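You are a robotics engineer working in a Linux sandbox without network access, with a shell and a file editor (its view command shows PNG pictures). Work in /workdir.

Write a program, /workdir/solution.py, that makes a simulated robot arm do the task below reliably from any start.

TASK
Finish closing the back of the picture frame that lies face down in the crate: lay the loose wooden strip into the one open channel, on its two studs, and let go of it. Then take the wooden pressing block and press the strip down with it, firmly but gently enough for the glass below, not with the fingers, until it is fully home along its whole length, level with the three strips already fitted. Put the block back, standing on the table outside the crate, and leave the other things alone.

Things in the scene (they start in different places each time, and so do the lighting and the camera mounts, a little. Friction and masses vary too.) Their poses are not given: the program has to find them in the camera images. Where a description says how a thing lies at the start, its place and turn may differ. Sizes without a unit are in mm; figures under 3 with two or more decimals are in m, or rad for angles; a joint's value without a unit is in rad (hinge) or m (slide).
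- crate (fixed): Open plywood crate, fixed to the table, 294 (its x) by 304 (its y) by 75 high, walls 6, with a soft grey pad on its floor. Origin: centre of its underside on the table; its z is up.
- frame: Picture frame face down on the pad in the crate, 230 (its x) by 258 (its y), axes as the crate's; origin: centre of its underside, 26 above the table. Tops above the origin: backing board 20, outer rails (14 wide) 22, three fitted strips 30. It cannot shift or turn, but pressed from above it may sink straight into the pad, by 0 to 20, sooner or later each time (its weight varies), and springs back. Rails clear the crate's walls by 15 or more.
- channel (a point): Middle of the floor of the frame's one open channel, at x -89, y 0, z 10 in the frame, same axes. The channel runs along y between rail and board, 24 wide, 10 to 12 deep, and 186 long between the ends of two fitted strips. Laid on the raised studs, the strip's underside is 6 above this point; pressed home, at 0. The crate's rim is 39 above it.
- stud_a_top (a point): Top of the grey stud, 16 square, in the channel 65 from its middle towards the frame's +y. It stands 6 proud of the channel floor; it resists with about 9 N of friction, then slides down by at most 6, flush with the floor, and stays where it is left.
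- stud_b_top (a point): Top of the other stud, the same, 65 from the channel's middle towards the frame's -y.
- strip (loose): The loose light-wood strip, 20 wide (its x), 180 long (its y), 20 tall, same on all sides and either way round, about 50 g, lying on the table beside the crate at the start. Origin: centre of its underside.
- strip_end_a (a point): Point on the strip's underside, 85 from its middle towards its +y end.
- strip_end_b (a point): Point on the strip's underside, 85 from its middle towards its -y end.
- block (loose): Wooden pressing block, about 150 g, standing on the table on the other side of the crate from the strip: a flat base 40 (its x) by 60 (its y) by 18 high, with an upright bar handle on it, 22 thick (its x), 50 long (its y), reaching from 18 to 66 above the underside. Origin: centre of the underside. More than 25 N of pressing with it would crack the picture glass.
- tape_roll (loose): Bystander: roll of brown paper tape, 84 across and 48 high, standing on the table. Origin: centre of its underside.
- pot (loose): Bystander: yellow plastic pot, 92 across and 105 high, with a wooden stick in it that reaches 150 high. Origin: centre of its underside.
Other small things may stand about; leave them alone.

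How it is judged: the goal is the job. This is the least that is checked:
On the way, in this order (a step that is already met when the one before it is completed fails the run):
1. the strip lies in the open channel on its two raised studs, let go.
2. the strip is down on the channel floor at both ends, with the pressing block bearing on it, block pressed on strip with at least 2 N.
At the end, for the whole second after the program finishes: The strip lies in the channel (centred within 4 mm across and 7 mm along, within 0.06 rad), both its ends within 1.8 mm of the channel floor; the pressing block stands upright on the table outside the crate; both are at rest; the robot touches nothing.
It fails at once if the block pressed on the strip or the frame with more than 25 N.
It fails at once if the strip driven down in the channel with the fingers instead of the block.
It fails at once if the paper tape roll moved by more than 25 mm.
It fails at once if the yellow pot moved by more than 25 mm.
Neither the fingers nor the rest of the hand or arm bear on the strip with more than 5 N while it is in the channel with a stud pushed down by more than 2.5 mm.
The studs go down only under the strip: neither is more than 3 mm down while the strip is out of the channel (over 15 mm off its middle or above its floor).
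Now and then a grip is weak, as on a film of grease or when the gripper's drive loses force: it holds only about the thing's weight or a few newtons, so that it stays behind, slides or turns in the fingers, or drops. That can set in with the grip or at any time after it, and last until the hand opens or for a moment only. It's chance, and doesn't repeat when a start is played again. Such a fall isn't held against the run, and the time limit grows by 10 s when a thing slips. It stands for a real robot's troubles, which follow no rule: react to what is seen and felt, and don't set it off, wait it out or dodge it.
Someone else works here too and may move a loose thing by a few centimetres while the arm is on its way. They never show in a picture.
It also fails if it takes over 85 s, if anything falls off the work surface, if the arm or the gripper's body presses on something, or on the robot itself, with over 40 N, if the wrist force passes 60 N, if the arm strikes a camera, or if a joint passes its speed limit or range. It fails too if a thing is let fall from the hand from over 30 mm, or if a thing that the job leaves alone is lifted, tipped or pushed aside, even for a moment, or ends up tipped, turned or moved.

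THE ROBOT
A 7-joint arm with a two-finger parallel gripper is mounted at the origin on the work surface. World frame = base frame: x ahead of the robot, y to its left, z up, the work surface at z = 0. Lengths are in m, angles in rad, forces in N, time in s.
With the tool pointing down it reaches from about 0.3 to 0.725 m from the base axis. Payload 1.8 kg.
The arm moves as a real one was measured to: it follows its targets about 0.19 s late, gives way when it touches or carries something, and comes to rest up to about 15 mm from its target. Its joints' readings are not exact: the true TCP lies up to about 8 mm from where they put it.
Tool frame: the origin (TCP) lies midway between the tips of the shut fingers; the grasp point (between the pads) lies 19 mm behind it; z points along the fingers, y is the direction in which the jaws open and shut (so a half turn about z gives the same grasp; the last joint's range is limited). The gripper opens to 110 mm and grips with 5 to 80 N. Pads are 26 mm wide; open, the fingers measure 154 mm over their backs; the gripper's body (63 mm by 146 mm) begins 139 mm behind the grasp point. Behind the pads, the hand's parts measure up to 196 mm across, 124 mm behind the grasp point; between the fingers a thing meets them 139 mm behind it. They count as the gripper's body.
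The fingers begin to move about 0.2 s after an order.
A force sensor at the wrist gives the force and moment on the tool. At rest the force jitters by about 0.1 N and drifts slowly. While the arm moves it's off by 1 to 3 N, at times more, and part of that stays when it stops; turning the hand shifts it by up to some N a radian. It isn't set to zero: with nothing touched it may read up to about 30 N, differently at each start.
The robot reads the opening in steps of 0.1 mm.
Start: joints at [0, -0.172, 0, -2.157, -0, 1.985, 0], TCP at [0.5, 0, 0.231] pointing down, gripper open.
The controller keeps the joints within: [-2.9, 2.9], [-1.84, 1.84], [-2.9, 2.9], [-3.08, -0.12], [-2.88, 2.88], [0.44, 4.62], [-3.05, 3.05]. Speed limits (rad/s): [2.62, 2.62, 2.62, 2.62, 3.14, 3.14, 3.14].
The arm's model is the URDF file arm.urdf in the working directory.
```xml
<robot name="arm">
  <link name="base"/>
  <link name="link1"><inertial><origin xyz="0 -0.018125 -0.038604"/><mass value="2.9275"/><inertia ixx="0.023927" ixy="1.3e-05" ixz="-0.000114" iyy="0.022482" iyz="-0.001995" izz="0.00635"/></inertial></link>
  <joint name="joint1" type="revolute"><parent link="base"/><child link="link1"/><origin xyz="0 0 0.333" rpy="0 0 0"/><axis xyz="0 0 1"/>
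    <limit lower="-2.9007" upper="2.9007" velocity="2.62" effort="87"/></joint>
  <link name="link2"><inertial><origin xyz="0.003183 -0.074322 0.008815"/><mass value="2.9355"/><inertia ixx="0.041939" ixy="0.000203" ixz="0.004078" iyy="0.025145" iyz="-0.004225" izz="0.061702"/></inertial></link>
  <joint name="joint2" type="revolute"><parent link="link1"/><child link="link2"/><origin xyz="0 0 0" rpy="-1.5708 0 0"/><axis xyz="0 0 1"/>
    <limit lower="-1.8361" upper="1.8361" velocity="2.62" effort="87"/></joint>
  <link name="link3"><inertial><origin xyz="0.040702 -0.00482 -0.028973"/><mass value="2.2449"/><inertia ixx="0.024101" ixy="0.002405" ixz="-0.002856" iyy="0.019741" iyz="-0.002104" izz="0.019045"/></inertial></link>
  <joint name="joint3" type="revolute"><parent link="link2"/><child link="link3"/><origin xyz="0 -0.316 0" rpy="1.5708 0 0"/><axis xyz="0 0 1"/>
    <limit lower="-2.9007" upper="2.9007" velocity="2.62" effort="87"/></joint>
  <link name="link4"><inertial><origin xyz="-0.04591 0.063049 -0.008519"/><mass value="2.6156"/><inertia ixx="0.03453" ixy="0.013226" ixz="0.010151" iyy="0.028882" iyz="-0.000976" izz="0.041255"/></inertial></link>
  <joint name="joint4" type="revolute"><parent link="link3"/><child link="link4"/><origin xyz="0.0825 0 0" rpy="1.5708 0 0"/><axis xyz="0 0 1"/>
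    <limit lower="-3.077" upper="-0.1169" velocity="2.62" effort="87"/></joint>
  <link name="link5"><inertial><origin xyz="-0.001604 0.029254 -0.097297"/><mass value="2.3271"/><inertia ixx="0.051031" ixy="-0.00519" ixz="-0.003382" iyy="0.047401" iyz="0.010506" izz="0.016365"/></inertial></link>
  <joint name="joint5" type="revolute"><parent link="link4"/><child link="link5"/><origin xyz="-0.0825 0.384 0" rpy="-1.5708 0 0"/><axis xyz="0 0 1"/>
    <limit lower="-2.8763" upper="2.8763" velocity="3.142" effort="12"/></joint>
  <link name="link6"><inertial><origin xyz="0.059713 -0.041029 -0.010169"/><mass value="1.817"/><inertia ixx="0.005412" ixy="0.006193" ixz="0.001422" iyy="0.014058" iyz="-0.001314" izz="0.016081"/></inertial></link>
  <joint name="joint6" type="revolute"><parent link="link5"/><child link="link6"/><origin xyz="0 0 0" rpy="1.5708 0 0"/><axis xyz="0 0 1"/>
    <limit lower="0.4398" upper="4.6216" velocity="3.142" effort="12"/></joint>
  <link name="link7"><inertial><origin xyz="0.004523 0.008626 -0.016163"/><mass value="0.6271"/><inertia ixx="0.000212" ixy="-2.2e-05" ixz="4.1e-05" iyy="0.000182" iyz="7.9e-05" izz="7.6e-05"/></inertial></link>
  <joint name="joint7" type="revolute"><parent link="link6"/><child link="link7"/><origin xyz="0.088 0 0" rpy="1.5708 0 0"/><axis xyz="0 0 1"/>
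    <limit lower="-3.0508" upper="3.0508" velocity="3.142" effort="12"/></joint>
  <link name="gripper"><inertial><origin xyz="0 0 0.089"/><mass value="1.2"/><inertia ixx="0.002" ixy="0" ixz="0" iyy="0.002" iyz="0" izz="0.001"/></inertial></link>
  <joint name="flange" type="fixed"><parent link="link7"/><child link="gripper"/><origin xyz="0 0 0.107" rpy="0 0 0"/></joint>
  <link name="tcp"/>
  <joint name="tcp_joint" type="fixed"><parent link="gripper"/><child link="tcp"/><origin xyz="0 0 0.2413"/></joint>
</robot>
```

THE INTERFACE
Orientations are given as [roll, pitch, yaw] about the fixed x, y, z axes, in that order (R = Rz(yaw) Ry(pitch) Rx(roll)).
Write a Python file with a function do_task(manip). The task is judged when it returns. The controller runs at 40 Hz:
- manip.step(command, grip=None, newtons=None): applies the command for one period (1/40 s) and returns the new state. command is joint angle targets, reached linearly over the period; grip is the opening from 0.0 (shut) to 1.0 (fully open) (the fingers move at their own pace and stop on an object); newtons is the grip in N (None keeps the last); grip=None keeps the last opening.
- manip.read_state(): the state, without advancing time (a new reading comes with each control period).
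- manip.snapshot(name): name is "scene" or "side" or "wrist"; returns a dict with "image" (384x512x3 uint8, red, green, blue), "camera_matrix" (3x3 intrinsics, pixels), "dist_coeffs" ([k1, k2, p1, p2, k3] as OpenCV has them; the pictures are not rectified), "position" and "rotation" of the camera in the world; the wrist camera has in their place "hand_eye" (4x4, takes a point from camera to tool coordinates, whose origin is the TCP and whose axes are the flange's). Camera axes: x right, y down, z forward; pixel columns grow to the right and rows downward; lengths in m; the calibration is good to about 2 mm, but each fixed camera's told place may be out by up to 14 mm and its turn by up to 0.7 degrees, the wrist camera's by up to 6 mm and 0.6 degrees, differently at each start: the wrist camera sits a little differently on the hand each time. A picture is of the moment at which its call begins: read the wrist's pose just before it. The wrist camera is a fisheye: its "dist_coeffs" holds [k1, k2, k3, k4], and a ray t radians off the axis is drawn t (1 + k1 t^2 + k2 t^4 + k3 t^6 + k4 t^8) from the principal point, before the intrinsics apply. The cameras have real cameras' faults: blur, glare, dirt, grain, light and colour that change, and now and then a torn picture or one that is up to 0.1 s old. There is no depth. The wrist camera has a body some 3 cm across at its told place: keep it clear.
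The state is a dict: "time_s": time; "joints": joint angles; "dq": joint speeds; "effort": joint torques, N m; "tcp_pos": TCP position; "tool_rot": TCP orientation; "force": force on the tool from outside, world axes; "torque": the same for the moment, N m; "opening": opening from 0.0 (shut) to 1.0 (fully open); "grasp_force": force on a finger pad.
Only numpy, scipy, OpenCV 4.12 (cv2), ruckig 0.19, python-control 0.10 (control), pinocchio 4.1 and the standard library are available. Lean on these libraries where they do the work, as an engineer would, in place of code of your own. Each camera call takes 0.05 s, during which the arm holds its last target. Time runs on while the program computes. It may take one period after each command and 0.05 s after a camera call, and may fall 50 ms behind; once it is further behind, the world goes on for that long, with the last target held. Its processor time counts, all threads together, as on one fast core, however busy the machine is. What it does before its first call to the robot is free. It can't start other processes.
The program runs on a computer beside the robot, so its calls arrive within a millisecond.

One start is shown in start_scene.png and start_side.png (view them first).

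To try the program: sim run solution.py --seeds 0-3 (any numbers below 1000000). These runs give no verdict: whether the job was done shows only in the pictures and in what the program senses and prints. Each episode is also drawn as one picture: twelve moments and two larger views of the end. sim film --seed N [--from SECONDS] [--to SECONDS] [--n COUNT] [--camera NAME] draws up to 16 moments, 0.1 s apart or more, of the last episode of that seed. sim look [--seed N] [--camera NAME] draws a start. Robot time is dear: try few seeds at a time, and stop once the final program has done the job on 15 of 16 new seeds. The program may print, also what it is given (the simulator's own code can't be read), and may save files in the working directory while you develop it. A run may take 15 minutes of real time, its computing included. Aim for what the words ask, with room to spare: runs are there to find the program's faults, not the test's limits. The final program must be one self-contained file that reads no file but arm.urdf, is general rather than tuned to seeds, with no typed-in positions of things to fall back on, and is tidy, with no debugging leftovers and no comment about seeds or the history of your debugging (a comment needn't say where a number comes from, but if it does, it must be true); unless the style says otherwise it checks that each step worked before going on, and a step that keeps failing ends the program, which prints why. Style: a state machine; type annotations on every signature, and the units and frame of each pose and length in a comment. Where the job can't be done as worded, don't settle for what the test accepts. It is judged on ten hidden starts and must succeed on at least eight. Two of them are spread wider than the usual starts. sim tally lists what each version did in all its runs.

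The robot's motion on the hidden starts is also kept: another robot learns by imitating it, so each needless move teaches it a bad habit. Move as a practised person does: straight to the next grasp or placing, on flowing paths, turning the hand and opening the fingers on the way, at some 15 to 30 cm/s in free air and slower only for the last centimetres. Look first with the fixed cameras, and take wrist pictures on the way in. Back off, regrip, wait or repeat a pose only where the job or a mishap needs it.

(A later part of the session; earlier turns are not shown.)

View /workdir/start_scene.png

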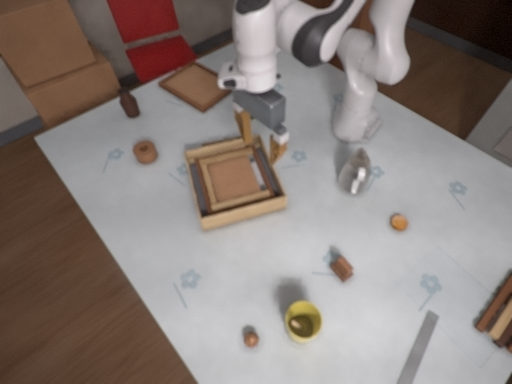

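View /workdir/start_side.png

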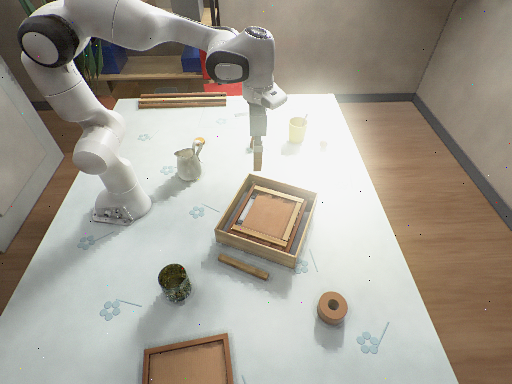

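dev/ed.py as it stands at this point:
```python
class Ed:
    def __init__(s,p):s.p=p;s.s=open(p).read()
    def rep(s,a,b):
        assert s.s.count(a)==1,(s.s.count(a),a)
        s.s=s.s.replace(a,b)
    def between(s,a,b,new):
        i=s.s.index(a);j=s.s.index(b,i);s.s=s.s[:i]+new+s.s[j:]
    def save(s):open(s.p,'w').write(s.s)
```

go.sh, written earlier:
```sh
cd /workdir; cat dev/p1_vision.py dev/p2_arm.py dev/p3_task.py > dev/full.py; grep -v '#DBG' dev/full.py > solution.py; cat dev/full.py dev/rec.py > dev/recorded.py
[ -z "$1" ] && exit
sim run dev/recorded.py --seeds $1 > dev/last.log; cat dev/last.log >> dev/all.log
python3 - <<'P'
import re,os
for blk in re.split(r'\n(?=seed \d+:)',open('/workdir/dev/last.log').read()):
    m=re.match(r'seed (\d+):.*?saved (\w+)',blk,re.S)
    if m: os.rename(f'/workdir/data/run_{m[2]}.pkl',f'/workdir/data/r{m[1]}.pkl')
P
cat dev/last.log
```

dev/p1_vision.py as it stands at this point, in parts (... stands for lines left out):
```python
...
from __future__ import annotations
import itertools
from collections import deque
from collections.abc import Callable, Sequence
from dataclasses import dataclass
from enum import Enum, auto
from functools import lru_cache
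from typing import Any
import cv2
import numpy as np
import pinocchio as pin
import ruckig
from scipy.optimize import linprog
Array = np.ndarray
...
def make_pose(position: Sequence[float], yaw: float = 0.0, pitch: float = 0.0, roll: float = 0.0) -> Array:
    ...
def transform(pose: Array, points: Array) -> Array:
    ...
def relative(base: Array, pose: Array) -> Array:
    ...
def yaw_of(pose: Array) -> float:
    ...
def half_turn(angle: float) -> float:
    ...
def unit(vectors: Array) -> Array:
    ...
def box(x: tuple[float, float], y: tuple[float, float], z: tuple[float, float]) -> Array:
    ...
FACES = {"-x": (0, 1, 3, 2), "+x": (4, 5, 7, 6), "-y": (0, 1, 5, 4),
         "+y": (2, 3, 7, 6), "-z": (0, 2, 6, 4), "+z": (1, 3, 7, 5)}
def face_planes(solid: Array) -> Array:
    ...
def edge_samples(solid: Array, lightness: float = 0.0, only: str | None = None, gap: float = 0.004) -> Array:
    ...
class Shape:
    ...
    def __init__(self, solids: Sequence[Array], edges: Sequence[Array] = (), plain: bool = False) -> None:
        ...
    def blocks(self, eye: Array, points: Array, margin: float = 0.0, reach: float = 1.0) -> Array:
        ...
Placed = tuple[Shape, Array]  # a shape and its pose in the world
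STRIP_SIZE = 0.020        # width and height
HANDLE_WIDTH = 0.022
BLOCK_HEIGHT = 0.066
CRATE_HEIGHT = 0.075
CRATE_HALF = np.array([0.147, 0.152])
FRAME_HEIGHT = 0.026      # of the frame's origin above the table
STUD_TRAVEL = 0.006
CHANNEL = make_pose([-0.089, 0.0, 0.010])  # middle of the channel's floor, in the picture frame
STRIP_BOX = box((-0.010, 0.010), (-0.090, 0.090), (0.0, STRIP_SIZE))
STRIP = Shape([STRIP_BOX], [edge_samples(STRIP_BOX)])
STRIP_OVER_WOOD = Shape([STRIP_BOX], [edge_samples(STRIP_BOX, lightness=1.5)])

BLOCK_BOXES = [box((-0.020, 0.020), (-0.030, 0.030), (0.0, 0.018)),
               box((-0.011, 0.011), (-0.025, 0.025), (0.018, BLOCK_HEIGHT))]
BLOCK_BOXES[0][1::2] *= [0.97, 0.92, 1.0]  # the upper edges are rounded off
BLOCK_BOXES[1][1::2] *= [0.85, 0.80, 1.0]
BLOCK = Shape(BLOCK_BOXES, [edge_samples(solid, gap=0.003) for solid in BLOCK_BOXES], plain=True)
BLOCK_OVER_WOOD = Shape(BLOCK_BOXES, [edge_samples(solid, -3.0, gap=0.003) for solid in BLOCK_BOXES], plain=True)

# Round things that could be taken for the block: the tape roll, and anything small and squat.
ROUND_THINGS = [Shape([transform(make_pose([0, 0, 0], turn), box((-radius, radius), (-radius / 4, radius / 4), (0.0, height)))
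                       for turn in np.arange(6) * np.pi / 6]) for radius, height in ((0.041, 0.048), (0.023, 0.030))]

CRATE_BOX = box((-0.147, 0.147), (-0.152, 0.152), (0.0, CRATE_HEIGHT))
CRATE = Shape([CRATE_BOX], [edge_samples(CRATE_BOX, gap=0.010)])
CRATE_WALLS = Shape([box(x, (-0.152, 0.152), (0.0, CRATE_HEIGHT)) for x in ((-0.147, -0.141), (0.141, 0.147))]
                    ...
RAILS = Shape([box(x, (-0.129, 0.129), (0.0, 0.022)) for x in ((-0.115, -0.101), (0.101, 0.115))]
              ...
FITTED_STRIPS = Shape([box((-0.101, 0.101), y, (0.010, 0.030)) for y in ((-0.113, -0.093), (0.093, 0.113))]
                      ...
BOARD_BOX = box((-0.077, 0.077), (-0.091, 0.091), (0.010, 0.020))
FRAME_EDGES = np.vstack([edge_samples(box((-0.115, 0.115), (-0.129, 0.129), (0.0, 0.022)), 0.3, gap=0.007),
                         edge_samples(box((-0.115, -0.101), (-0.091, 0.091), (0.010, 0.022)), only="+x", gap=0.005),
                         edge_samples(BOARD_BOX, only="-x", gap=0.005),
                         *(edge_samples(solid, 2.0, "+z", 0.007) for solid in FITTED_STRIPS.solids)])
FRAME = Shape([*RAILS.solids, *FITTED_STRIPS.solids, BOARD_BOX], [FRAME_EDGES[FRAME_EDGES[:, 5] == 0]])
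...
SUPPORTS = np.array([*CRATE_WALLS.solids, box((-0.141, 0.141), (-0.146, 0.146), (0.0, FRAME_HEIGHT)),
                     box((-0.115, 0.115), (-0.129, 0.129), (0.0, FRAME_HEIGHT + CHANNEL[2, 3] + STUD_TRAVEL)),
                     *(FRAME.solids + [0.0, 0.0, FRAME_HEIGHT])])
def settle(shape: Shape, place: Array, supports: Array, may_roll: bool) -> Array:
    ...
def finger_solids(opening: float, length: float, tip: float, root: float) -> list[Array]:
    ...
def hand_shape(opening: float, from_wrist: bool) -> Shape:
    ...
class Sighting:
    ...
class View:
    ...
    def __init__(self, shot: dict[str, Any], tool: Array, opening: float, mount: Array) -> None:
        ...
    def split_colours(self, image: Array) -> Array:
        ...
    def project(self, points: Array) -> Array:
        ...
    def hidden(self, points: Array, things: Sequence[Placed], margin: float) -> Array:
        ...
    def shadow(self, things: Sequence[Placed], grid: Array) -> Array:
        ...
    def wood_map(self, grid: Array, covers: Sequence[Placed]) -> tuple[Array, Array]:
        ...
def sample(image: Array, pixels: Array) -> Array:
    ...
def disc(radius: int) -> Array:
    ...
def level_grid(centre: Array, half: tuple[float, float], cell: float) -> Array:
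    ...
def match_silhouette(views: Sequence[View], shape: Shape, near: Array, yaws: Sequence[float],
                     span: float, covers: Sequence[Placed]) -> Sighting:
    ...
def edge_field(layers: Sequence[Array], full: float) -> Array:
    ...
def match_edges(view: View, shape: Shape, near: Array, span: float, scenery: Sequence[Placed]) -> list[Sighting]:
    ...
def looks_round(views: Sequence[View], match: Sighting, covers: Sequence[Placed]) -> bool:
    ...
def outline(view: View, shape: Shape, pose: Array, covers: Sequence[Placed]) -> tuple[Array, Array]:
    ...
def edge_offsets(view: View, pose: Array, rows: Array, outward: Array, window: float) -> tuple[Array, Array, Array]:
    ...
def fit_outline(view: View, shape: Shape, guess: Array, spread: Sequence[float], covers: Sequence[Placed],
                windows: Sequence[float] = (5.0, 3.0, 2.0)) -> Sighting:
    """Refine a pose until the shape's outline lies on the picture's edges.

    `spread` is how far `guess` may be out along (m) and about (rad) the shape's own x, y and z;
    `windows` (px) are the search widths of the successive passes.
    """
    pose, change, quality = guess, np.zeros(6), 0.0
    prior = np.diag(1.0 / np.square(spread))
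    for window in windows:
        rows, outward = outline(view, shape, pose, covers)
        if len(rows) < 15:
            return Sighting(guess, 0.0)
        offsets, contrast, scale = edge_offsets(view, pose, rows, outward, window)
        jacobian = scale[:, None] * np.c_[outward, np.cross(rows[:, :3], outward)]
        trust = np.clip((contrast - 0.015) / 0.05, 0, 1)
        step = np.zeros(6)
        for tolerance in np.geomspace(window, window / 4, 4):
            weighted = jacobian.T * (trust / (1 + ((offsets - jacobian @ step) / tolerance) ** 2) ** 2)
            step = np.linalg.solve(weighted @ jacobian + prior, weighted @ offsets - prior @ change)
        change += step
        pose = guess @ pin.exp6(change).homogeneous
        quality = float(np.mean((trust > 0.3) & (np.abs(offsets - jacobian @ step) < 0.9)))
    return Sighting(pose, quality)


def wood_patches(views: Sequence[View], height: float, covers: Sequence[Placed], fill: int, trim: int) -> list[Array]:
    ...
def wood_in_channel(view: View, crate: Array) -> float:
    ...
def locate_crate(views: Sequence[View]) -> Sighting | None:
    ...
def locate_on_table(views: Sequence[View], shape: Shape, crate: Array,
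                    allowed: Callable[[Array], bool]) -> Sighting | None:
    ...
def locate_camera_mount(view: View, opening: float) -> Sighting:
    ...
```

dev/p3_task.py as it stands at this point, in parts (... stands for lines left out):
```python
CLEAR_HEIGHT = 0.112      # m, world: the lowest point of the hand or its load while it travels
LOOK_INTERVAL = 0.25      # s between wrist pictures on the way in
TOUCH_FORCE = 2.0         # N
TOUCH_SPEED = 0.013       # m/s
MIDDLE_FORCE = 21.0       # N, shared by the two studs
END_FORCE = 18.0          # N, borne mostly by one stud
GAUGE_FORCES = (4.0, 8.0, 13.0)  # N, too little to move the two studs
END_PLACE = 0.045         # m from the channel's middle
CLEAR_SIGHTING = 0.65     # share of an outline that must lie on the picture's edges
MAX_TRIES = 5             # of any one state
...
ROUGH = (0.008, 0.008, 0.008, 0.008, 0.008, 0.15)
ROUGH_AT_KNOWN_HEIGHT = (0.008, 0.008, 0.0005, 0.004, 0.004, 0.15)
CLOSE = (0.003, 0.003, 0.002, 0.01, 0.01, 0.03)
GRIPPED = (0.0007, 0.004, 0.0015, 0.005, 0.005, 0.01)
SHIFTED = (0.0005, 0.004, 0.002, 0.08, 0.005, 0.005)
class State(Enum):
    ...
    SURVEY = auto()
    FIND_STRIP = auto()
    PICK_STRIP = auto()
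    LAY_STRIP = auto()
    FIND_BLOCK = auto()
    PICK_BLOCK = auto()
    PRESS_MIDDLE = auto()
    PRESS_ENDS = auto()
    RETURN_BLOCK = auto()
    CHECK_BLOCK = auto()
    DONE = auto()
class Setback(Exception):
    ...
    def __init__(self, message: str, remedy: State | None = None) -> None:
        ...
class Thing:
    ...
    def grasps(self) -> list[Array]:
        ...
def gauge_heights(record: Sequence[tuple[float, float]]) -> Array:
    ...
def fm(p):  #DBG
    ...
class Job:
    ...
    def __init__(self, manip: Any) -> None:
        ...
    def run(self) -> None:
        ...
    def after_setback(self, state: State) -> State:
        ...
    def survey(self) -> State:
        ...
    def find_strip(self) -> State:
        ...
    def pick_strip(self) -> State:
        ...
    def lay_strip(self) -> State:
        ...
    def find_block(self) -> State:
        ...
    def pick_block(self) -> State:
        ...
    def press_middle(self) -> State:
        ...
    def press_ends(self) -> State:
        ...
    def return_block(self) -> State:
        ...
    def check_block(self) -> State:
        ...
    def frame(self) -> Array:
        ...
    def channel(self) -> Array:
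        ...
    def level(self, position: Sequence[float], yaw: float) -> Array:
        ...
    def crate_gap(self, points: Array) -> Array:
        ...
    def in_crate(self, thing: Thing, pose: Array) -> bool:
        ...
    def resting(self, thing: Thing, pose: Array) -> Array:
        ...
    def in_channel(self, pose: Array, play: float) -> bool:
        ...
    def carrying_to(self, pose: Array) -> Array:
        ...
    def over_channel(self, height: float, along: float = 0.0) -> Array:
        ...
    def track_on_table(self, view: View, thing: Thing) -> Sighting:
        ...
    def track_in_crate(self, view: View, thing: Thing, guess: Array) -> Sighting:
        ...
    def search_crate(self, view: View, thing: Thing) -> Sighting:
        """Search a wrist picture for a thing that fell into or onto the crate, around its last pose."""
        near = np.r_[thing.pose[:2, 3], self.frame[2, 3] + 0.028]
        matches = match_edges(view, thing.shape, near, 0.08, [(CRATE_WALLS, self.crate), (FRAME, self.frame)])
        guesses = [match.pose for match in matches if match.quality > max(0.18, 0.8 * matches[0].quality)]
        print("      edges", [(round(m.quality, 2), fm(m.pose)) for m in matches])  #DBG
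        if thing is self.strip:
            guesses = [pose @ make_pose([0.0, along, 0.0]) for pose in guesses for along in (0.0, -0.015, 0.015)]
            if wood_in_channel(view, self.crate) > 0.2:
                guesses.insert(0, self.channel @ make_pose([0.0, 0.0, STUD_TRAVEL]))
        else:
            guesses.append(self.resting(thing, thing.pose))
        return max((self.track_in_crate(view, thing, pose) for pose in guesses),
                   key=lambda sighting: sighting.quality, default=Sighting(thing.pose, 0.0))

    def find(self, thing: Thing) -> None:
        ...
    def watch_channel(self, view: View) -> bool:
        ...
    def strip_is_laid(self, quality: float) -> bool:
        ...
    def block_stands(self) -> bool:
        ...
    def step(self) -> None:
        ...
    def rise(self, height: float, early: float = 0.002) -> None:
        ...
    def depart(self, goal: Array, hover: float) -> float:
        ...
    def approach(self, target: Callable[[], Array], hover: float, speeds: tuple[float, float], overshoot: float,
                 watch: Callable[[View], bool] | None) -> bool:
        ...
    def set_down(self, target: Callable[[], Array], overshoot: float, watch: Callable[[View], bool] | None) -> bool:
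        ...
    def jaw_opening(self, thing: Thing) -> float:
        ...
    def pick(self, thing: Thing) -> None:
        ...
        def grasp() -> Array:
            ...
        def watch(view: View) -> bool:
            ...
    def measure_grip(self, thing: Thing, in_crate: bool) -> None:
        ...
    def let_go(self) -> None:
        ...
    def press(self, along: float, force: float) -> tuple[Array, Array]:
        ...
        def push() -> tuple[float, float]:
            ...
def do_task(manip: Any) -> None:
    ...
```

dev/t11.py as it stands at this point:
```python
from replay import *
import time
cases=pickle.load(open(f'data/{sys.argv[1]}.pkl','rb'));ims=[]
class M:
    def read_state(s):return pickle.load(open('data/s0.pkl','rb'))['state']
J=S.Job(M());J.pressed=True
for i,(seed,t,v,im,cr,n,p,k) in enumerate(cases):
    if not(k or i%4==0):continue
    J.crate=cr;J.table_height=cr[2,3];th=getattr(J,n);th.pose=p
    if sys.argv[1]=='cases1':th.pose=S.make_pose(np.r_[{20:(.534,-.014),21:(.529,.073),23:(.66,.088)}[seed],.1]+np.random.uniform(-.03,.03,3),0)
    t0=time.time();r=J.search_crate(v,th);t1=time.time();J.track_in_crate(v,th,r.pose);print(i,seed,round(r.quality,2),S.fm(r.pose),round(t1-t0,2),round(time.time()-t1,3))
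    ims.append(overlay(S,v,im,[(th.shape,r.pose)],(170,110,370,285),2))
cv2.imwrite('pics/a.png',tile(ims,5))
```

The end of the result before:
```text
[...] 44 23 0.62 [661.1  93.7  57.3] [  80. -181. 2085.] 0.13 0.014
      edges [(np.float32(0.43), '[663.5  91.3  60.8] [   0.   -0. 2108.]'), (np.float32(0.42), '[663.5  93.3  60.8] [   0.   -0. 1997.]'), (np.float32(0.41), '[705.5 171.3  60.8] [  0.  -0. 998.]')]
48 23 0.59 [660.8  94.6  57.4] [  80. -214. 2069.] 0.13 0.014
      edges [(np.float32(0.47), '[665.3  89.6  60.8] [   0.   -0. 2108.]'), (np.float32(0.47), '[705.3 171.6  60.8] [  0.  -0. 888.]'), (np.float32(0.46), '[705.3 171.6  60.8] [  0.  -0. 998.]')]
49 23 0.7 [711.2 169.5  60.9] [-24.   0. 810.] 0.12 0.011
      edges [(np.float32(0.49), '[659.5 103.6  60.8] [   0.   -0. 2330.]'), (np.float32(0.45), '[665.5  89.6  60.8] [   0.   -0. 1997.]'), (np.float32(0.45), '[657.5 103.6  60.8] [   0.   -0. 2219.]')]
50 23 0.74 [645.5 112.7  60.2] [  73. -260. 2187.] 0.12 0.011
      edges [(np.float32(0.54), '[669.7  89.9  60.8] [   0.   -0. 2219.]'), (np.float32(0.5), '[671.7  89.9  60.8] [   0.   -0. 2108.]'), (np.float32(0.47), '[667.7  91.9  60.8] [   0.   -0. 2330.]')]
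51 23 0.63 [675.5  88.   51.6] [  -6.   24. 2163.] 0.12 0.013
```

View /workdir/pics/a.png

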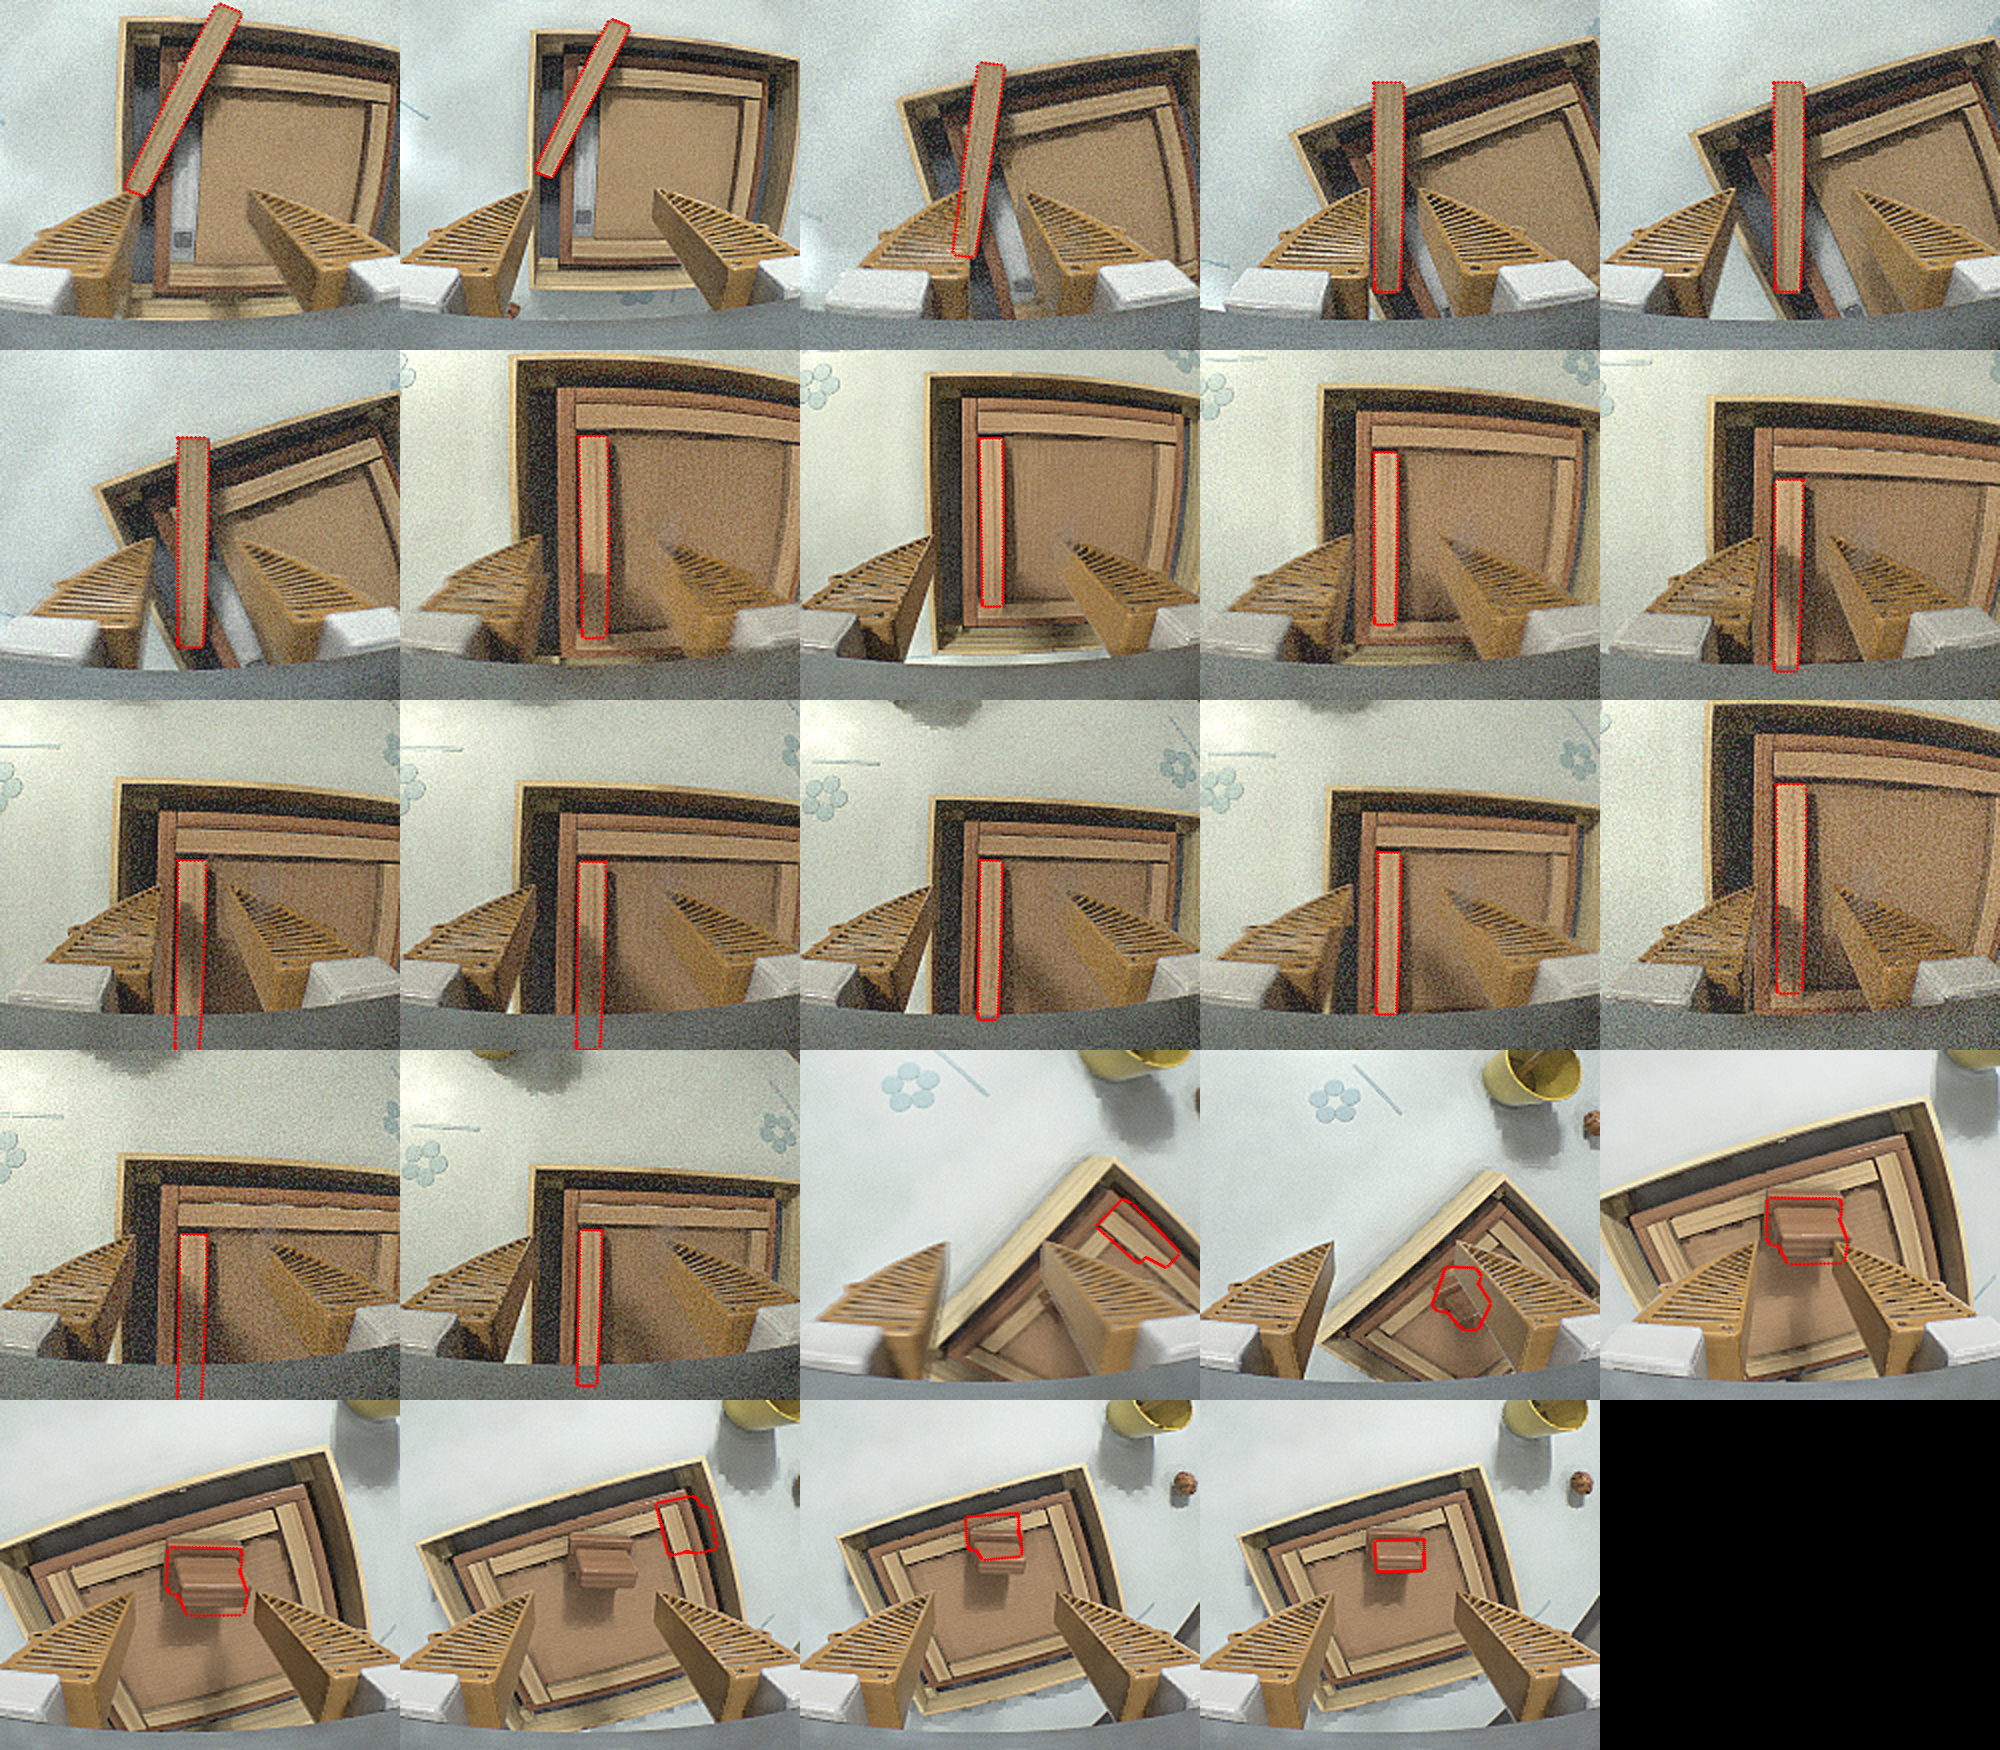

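```bash
cd /workdir/dev; python3 - <<'E'
from ed import Ed
e=Ed('p1_vision.py')
e.rep('''    is_peak =''','''    hue = layers[..., 2] / (layers[..., 1] + 0.05)  # a dark thing is also redder, even against its own shadow
    fall = np.maximum(fall, np.minimum(rows[:, 12:], 0.0) * (hue[:, 2:] - hue[:, :-2]))
    is_peak =''')
e.rep("edge_samples(solid, -3.0, gap=0.003)","edge_samples(solid, -2.0, gap=0.003)")
e.save()
e=Ed('p3_task.py')
e.between("        matches = match_edges(view","        return max((self.track_in",'''        span = 0.08 if thing is self.strip else 0.05
        matches = match_edges(view, thing.shape, near, span, [(CRATE_WALLS, self.crate), (FRAME, self.frame)])
        if thing is self.strip:
            shifts = [(0.0, 0.0), (0.0, -0.015), (0.0, 0.015)]
            filled = wood_in_channel(view, self.crate) > 0.2
            guesses = [self.channel @ make_pose([0.0, 0.0, STUD_TRAVEL])] if filled else []
        else:
            shifts = list(itertools.product((0.0, -0.008, 0.008), repeat=2))
            guesses = [self.resting(thing, thing.pose)]
        guesses += [match.pose @ make_pose([*shift, 0.0]) for match in matches for shift in shifts]
''')
e.save()
E
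bash go.sh; sed -i 's/if not(k or i%4==0):continue/if not(k or n=="block"):continue/' t11.py; python3 t11.py cases1;  python3 t1.py | tail -1
```

View /workdir/pics/a.png

```text
0 20 0.98 [534.8 -14.8  63.5] [-196.   18. 2802.] 0.35 0.014
1 20 0.99 [535.  -17.   63.5] [-196.   18. 2798.] 0.35 0.015
10 20 0.94 [533.9 -12.6  63.7] [-201.   18. 2802.] 0.31 0.013
13 21 0.92 [528.2  74.3  46.5] [   5.  -26. -712.] 0.31 0.011
14 21 0.95 [529.8  72.3  46.5] [   5.  -26. -713.] 0.32 0.012
25 21 1.0 [527.8  75.   46.4] [   5.  -26. -714.] 0.34 0.014
26 21 1.0 [529.5  73.4  46.5] [   5.  -26. -717.] 0.35 0.013
35 21 1.0 [527.5  74.3  45.8] [   7.  -28. -712.] 0.34 0.013
36 21 1.0 [528.5  72.3  45.8] [   7.  -27. -717.] 0.32 0.011
40 23 0.54 [643.1 105.7  60.8] [-19. -15. 177.] 0.38 0.011
41 23 1.0 [685.4 146.3  59.4] [270. -23. 856.] 0.39 0.013
42 23 0.47 [625.4  36.3  51.6] [   1.   24. 2439.] 0.45 0.013
43 23 0.78 [673.3  85.4  51.6] [  -4.   24. 2212.] 0.41 0.012
44 23 0.73 [654.5 100.4  58.7] [ 119. -251. 2029.] 0.38 0.014
45 23 0.77 [654.2 101.3  58.4] [ 120. -251. 2016.] 0.41 0.016
46 23 0.77 [654.2 101.1  58.6] [ 119. -251. 2029.] 0.47 0.013
47 23 0.8 [654.4 100.9  58.6] [ 110. -227. 2028.] 0.44 0.014
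48 23 0.69 [654.3 101.   58.7] [ 106. -236. 2030.] 0.42 0.018
49 23 0.85 [656.5  98.9  58.2] [  87. -219. 2070.] 0.43 0.013
50 23 0.76 [657.6  96.8  57.5] [  87. -232. 2095.] 0.38 0.014
51 23 0.81 [657.1  97.3  58.3] [  98. -243. 2065.] 0.41 0.013
[-0.8  0.4  0.7  0.4  0.9 -0.7] [2.2 2.2 1.7 0.7 0.3 1.1]
```

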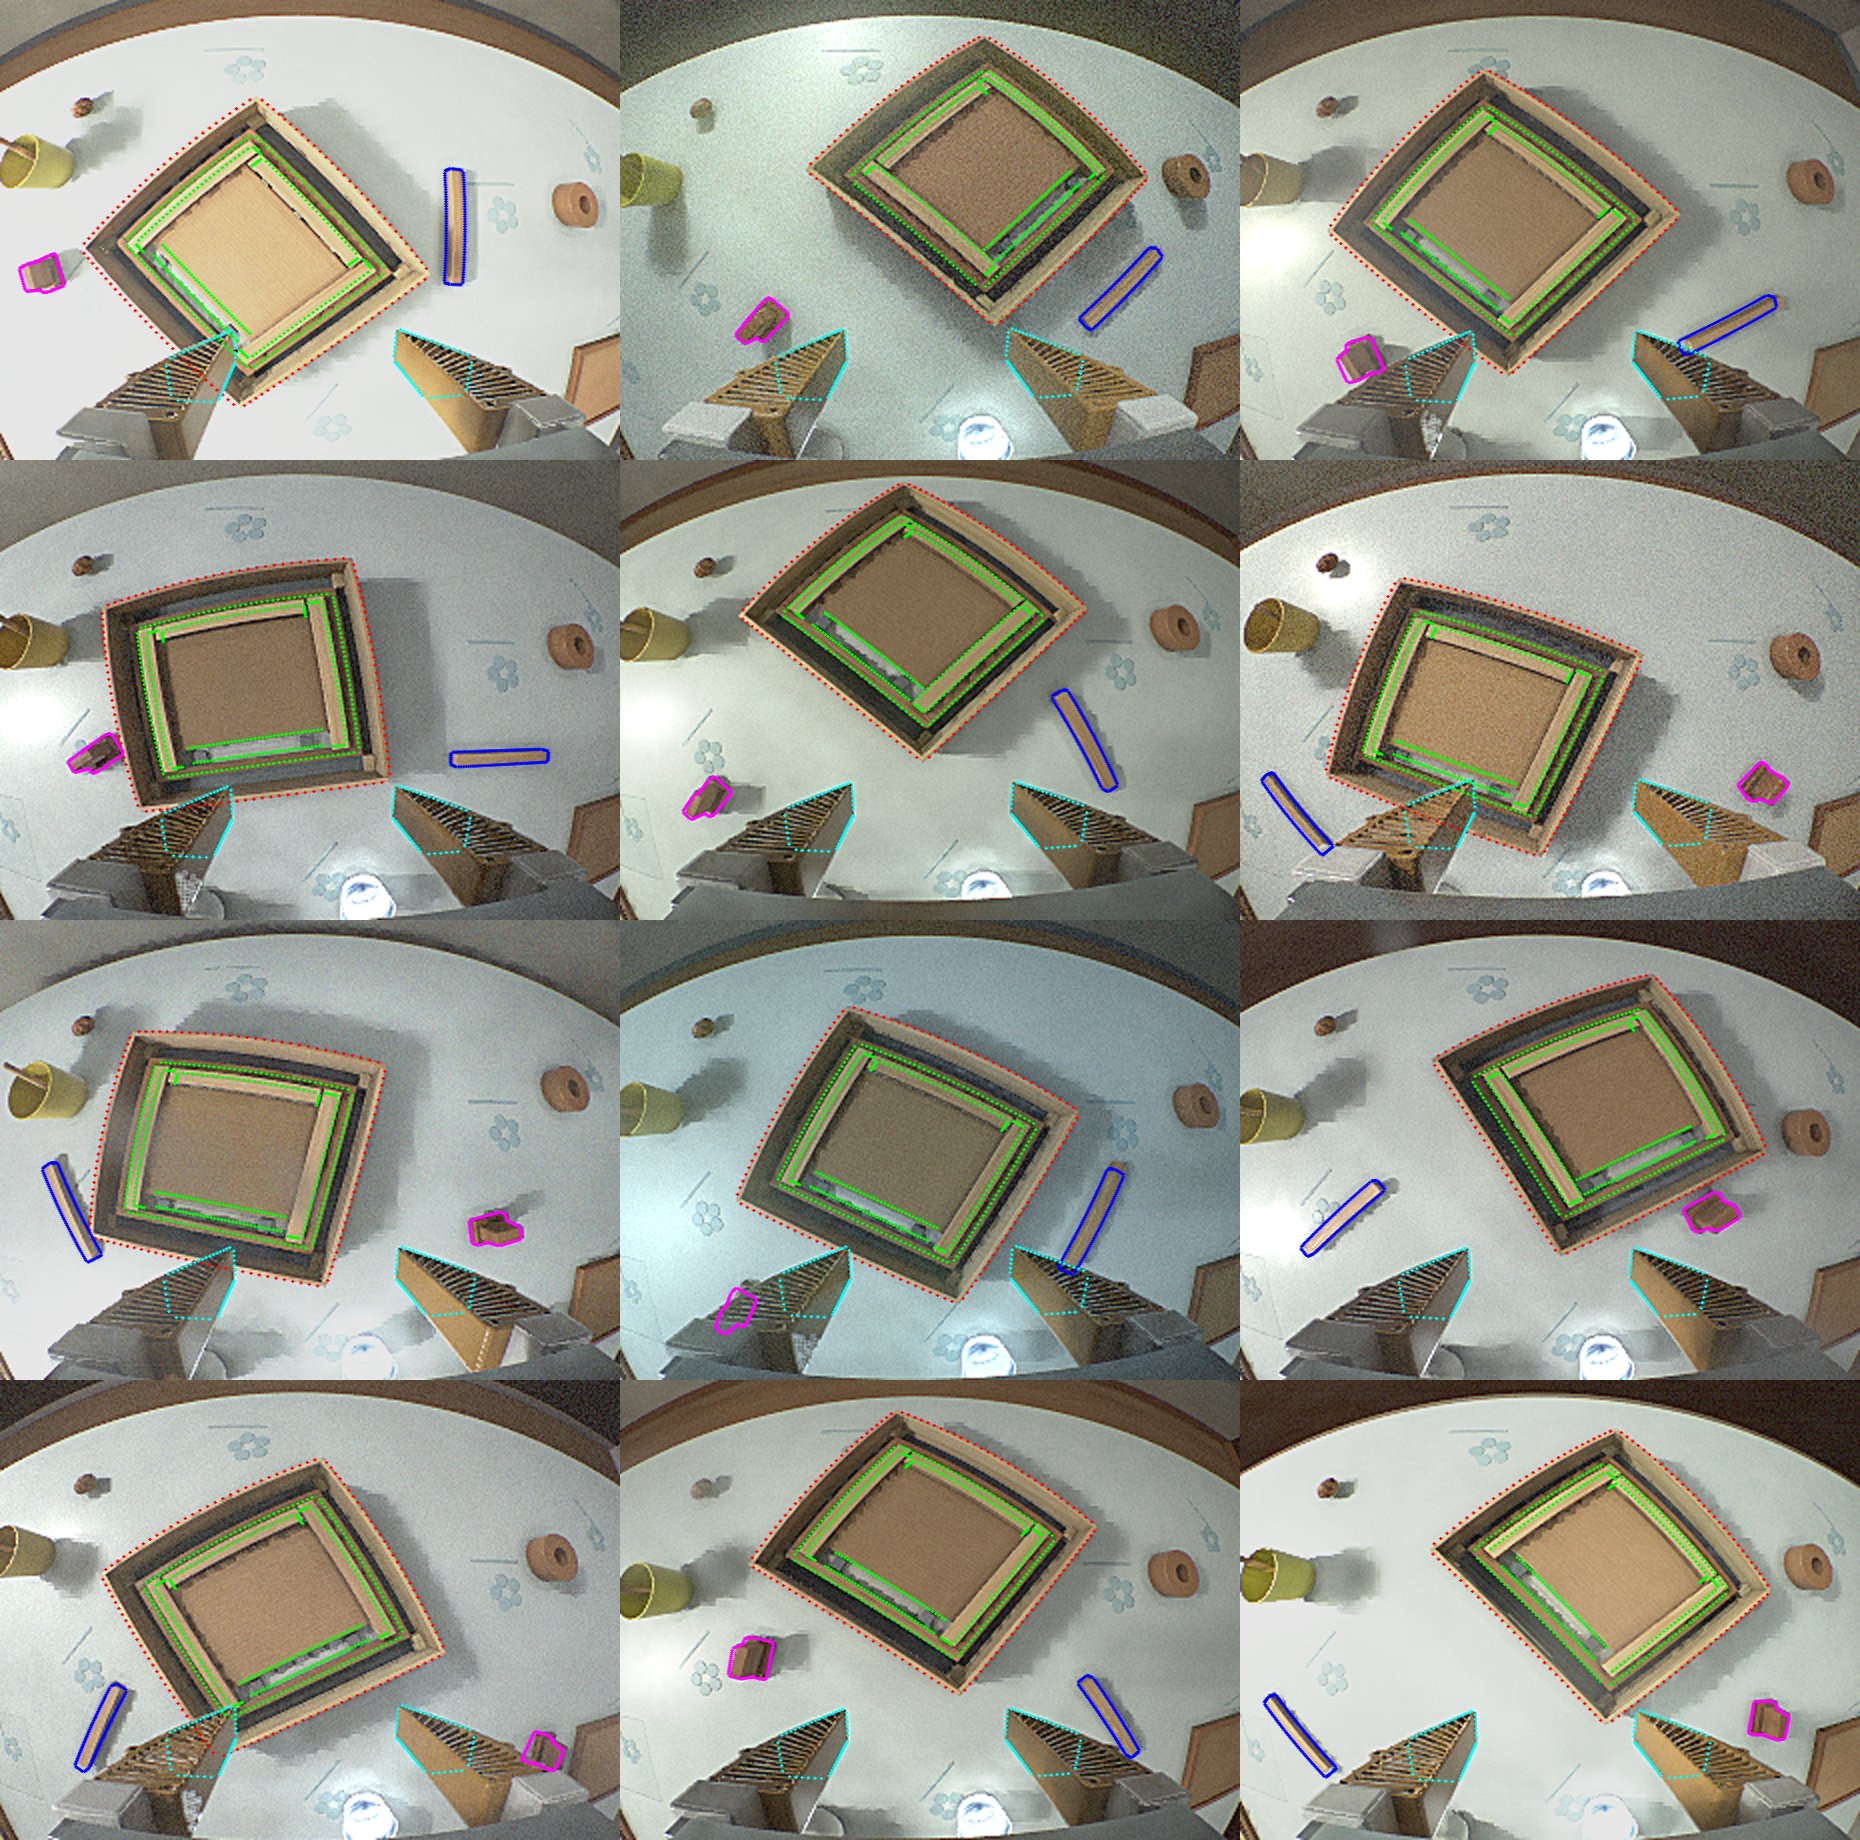

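```bash
cd /workdir/dev; python3 - <<'E'
from ed import Ed
e=Ed('p1_vision.py')
e.rep("quality = float(np.mean((trust > 0.3) & (np.abs(offsets - jacobian @ step) < 0.9)))","quality = float(np.sum((trust > 0.3) & (np.abs(offsets - jacobian @ step) < 0.9)) / max(len(rows), 35))")
e.save()
E
sed -i 's/s.t0+.25/s.t0+(.45 if "pressed" in INJECT else .15)/' rec.py
f(){ bash go.sh "$1" "$2" | grep -vE ' frame (0\.[89]|1\.0)|saved|options|mount| (strip|block) 1.00'; }
f 24 "J.pressed"; f 25 "J.held is J.block and A.z>.12"; f 26 "J.held is J.strip and J.crate_gap(A.tool[:3,3])<.085 and A.z>.1"; f 22 ""
```

```text
seed 24: ran (31.49 s, 1.09 s of it while the program computed)
  peaks (forces smoothed over 0.04 s; joint_speed as a share of its limit): {'wrist_N': 18.88, 'joint_speed': 0.37}; upsets: ['strip was moved 35 mm at 2.0 s']
  printed:
    4.34 in hand 1.0 [ 1.7 -0.   9.2] [-3141.    -0. -1573.] 17.7 30
    8.64 seat [ 0.6 -0.8  6.2] [   1.    1. 3141.]
    laid 1.0 [ 1.7 -1.1  4.8] [    1.     2. -3139.]
    10.67 block 0.67 [481.6 449.1   1.2] [-14.  -8. 667.] z 113
    10.92 block 0.92 [483.7 446.2   1.2] [-13.  -8. 659.] z 112
    12.59 in hand 0.93 [ 2.8  0.1 24.6] [-3141.     0.  1571.] 19.7 60
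    The block went down 5.6 mm with the strip.
    slid -0.0005157310421860725 [5.64306391 7.4959597  7.89145644]
    INJECT 20.8667
    21.6 s, RETURN_BLOCK: the block slipped from the fingers
    crate search 0.8888888888888888 [444.2  72.3  57. ] [ -8. -14.   7.]
    23.81 block 0.87 [444.   72.2  57. ] [ -8. -14.   8.] z 149
    25.06 in hand 0.81 [ 3.5  0.5 24.2] [-3141.    -0.  1573.] 19.7 60
    Done: the strip is home and the block is back on the table.
seed 24 drawn, picture: /workdir/pics/film_54_24.png
1 run
seed 25: ran (27.58 s, 1.68 s of it while the program computed)
  peaks (forces smoothed over 0.04 s; joint_speed as a share of its limit): {'wrist_N': 8.84, 'joint_speed': 0.48}
  printed:
    4.17 in hand 1.0 [-0.4 -0.4  9. ] [ 3142.    -0. -1571.] 17.7 30
    6.53 frame 0.69 [591.3  20.9  32.2] [  -8.  -12. -206.] z 121
    8.47 seat [0.  0.1 5.3] [  -2.   -1. 3140.]
    laid 0.9117647058823529 [ 1.2 -0.9  6. ] [  -1.   -2. 3140.]
    10.72 block 0.98 [491.6 381.6   4.3] [-18.  -6. 637.] z 112
    10.97 block 0.96 [492.  382.3   4.3] [-18.  -6. 649.] z 101
    12.18 in hand 1.0 [ 1.  -0.1 24.2] [-3142.     0.  1570.] 19.7 60
    INJECT 12.85
    13.3 s, PRESS_MIDDLE: the block slipped from the fingers
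    table search (0.6932650804519653, '[559.  387.5   0. ] [   0.   -0. 1571.]')
    16.14 block 0.46 [565.6 392.2   4.3] [ -16.   11. 1550.] z 127
    16.39 block 0.34 [560.6 388.2   4.4] [ -18.    6. 1264.] z 123
    16.64 block 0.28 [558.1 389.9   4.3] [ -18.    6. 1271.] z 119
    16.89 block 0.35 [560.1 384.1   4.4] [ -16.   10. 1525.] z 114
    17.14 block 0.29 [558.8 385.7   4.3] [ -11.   16. 1926.] z 89
    17.39 block 0.48 [559.4 383.7   4.4] [ -15.   11. 1570.] z 82
    17.4 s, PICK_BLOCK: the wrist camera does not show the target
    table search (0.7137852311134338, '[557.5 387.5   0. ] [   0.   -0. 1571.]')
    18.33 block 0.50 [560.  384.    4.4] [ -15.   11. 1567.] z 92
    18.58 block 0.49 [559.4 384.1   4.4] [ -15.   11. 1580.] z 83
    18.83 block 0.47 [559.5 383.8   4.4] [ -15.   11. 1568.] z 82
    19.08 block 0.48 [559.6 383.3   4.4] [ -15.   11. 1590.] z 82
    19.33 block 0.55 [559.6 385.1   4.4] [ -16.   10. 1484.] z 82
    19.58 block 0.50 [559.6 383.4   4.4] [ -15.   11. 1582.] z 82
    19.6 s, PICK_BLOCK: the wrist camera does not show the target
    table search (0.7130269408226013, '[557.5 387.5   0. ] [   0.   -0. 1571.]')
    20.53 block 0.46 [559.5 383.7   4.4] [ -15.   11. 1559.] z 92
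    20.78 block 0.46 [559.4 383.9   4.4] [ -15.   11. 1568.] z 83
    21.03 block 0.46 [559.5 383.7   4.4] [ -15.   11. 1577.] z 82
    21.28 block 0.49 [559.7 383.6   4.4] [ -15.   11. 1580.] z 82
    21.53 block 0.45 [559.7 383.6   4.4] [ -15.   11. 1585.] z 82
    21.78 block 0.45 [559.7 383.5   4.4] [ -15.   11. 1589.] z 82
    21.8 s, PICK_BLOCK: the wrist camera does not show the target
    table search (0.7072208523750305, '[553.5 387.5   0. ] [   0.   -0. 1571.]')
    22.72 block 0.52 [559.9 384.1   4.4] [ -15.   11. 1557.] z 92
    22.97 block 0.64 [559.2 384.1   4.4] [ -16.   11. 1553.] z 82
    23.22 block 0.46 [559.3 384.1   4.4] [ -16.   11. 1563.] z 82
    23.47 block 0.48 [559.3 384.1   4.4] [ -15.   11. 1569.] z 82
    23.72 block 0.47 [559.3 383.8   4.4] [ -15.   11. 1571.] z 82
    23.97 block 0.48 [559.3 383.8   4.4] [ -15.   11. 1573.] z 82
    24.0 s, PICK_BLOCK: the wrist camera does not show the target
    table search (0.7309131622314453, '[557.5 387.5   0. ] [   0.   -0. 1571.]')
    24.91 block 0.46 [559.9 384.    4.4] [ -16.   11. 1587.] z 93
    25.16 block 0.44 [559.7 383.5   4.4] [ -15.   11. 1593.] z 83
    25.41 block 0.44 [559.3 384.    4.4] [ -15.   11. 1576.] z 82
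    25.66 block 0.48 [559.4 384.2   4.4] [ -15.   11. 1564.] z 82
    25.91 block 0.50 [559.5 383.9   4.4] [ -15.   11. 1580.] z 82
    26.16 block 0.46 [559.7 384.1   4.4] [ -15.   11. 1574.] z 82
    26.2 s, PICK_BLOCK: the wrist camera does not show the target
    Giving up: PICK_BLOCK failed 5 times.
seed 25 drawn, picture: /workdir/pics/film_55_25.png
1 run
seed 26: ran (30.42 s, 1.02 s of it while the program computed)
  peaks (forces smoothed over 0.04 s; joint_speed as a share of its limit): {'wrist_N': 18.58, 'joint_speed': 0.57}
  printed:
    1.73 strip 0.71 [566.4 261.8   4.4] [-19.  -4. 376.] z 139
    1.98 strip 0.87 [565.  277.6   4.8] [-18.  -5. 322.] z 112
    3.45 in hand 1.0 [-1.   0.2  8.6] [-3141.    -1. -1569.] 17.6 30
    INJECT 4.65
    5.1 s, LAY_STRIP: the strip slipped from the fingers
    crate search 0.5377358490566038 [503.1 160.6  41.3] [-475.    1.  598.]
    table search (0.6549575924873352, '[489.2 191.2   0. ] [  0.  -0. 695.]')
    7.81 strip 0.94 [485.2 195.4   1.9] [-18.  -1. 694.] z 122
    9.58 in hand 1.0 [-2.   0.1  9.1] [-3141.     0. -1567.] 17.7 30
    13.03 seat [0.3 0.7 5. ] [ 1. -0. -1.]
    laid 0.9824561403508771 [ 0.2 -0.1  4. ] [ 1.  5. -5.]
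    14.96 block 0.93 [ 430.1 -367.5    5.8] [  -9.   21. 2198.] z 113
    15.21 block 0.93 [ 429.  -374.5    5.8] [  -9.   21. 2167.] z 112
    15.46 block 0.85 [ 430.2 -367.3    5.7] [  -9.   22. 2216.] z 99
    16.66 in hand 0.94 [-4.4  0.2 24.7] [3141.   -0. 1572.] 19.7 60
    The block went down 4.8 mm with the strip.
    slid -0.0029538194359529125 [5.82345041 5.83637384 4.75759939]
    Done: the strip is home and the block is back on the table.
seed 26 drawn, picture: /workdir/pics/film_56_26.png
1 run
seed 22: ran (25.91 s, 0.53 s of it while the program computed)
  peaks (forces smoothed over 0.04 s; joint_speed as a share of its limit): {'wrist_N': 19.03, 'joint_speed': 0.31}
  printed:
    3.88 in hand 1.0 [-0.1 -0.2  9.3] [ 3142.    -0. -1571.] 17.1 31
    6.41 frame 0.79 [627.6 -48.9  30.3] [-27. -15. 284.] z 121
    7.98 seat [0.2 0.8 4.8] [  -2.    0. 3140.]
    laid 0.9824561403508771 [ 1.  -0.3  4.1] [    3.     4. -3137.]
    9.78 block 0.00 [ 284.7 -346.7    6.5] [   0.   -0. 1382.] z 111
    10.03 block 0.98 [ 372.8 -328.8    6.6] [-17. -12. 426.] z 112
    10.53 block 0.99 [ 372.5 -328.5    6.5] [-16. -13. 419.] z 88
    11.81 in hand 1.0 [ 0.5 -0.2 25.4] [-3141.     0.  1570.] 19.4 60
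    13.48 frame 0.78 [633.  -45.6  21.8] [-18. -14. 287.] z 138
    The block went down 5.8 mm with the strip.
    slid -0.004649945718190777 [5.8788123  5.8436283  6.36794798]
    Done: the strip is home and the block is back on the table.
seed 22 drawn, picture: /workdir/pics/film_57_22.png
1 run
```

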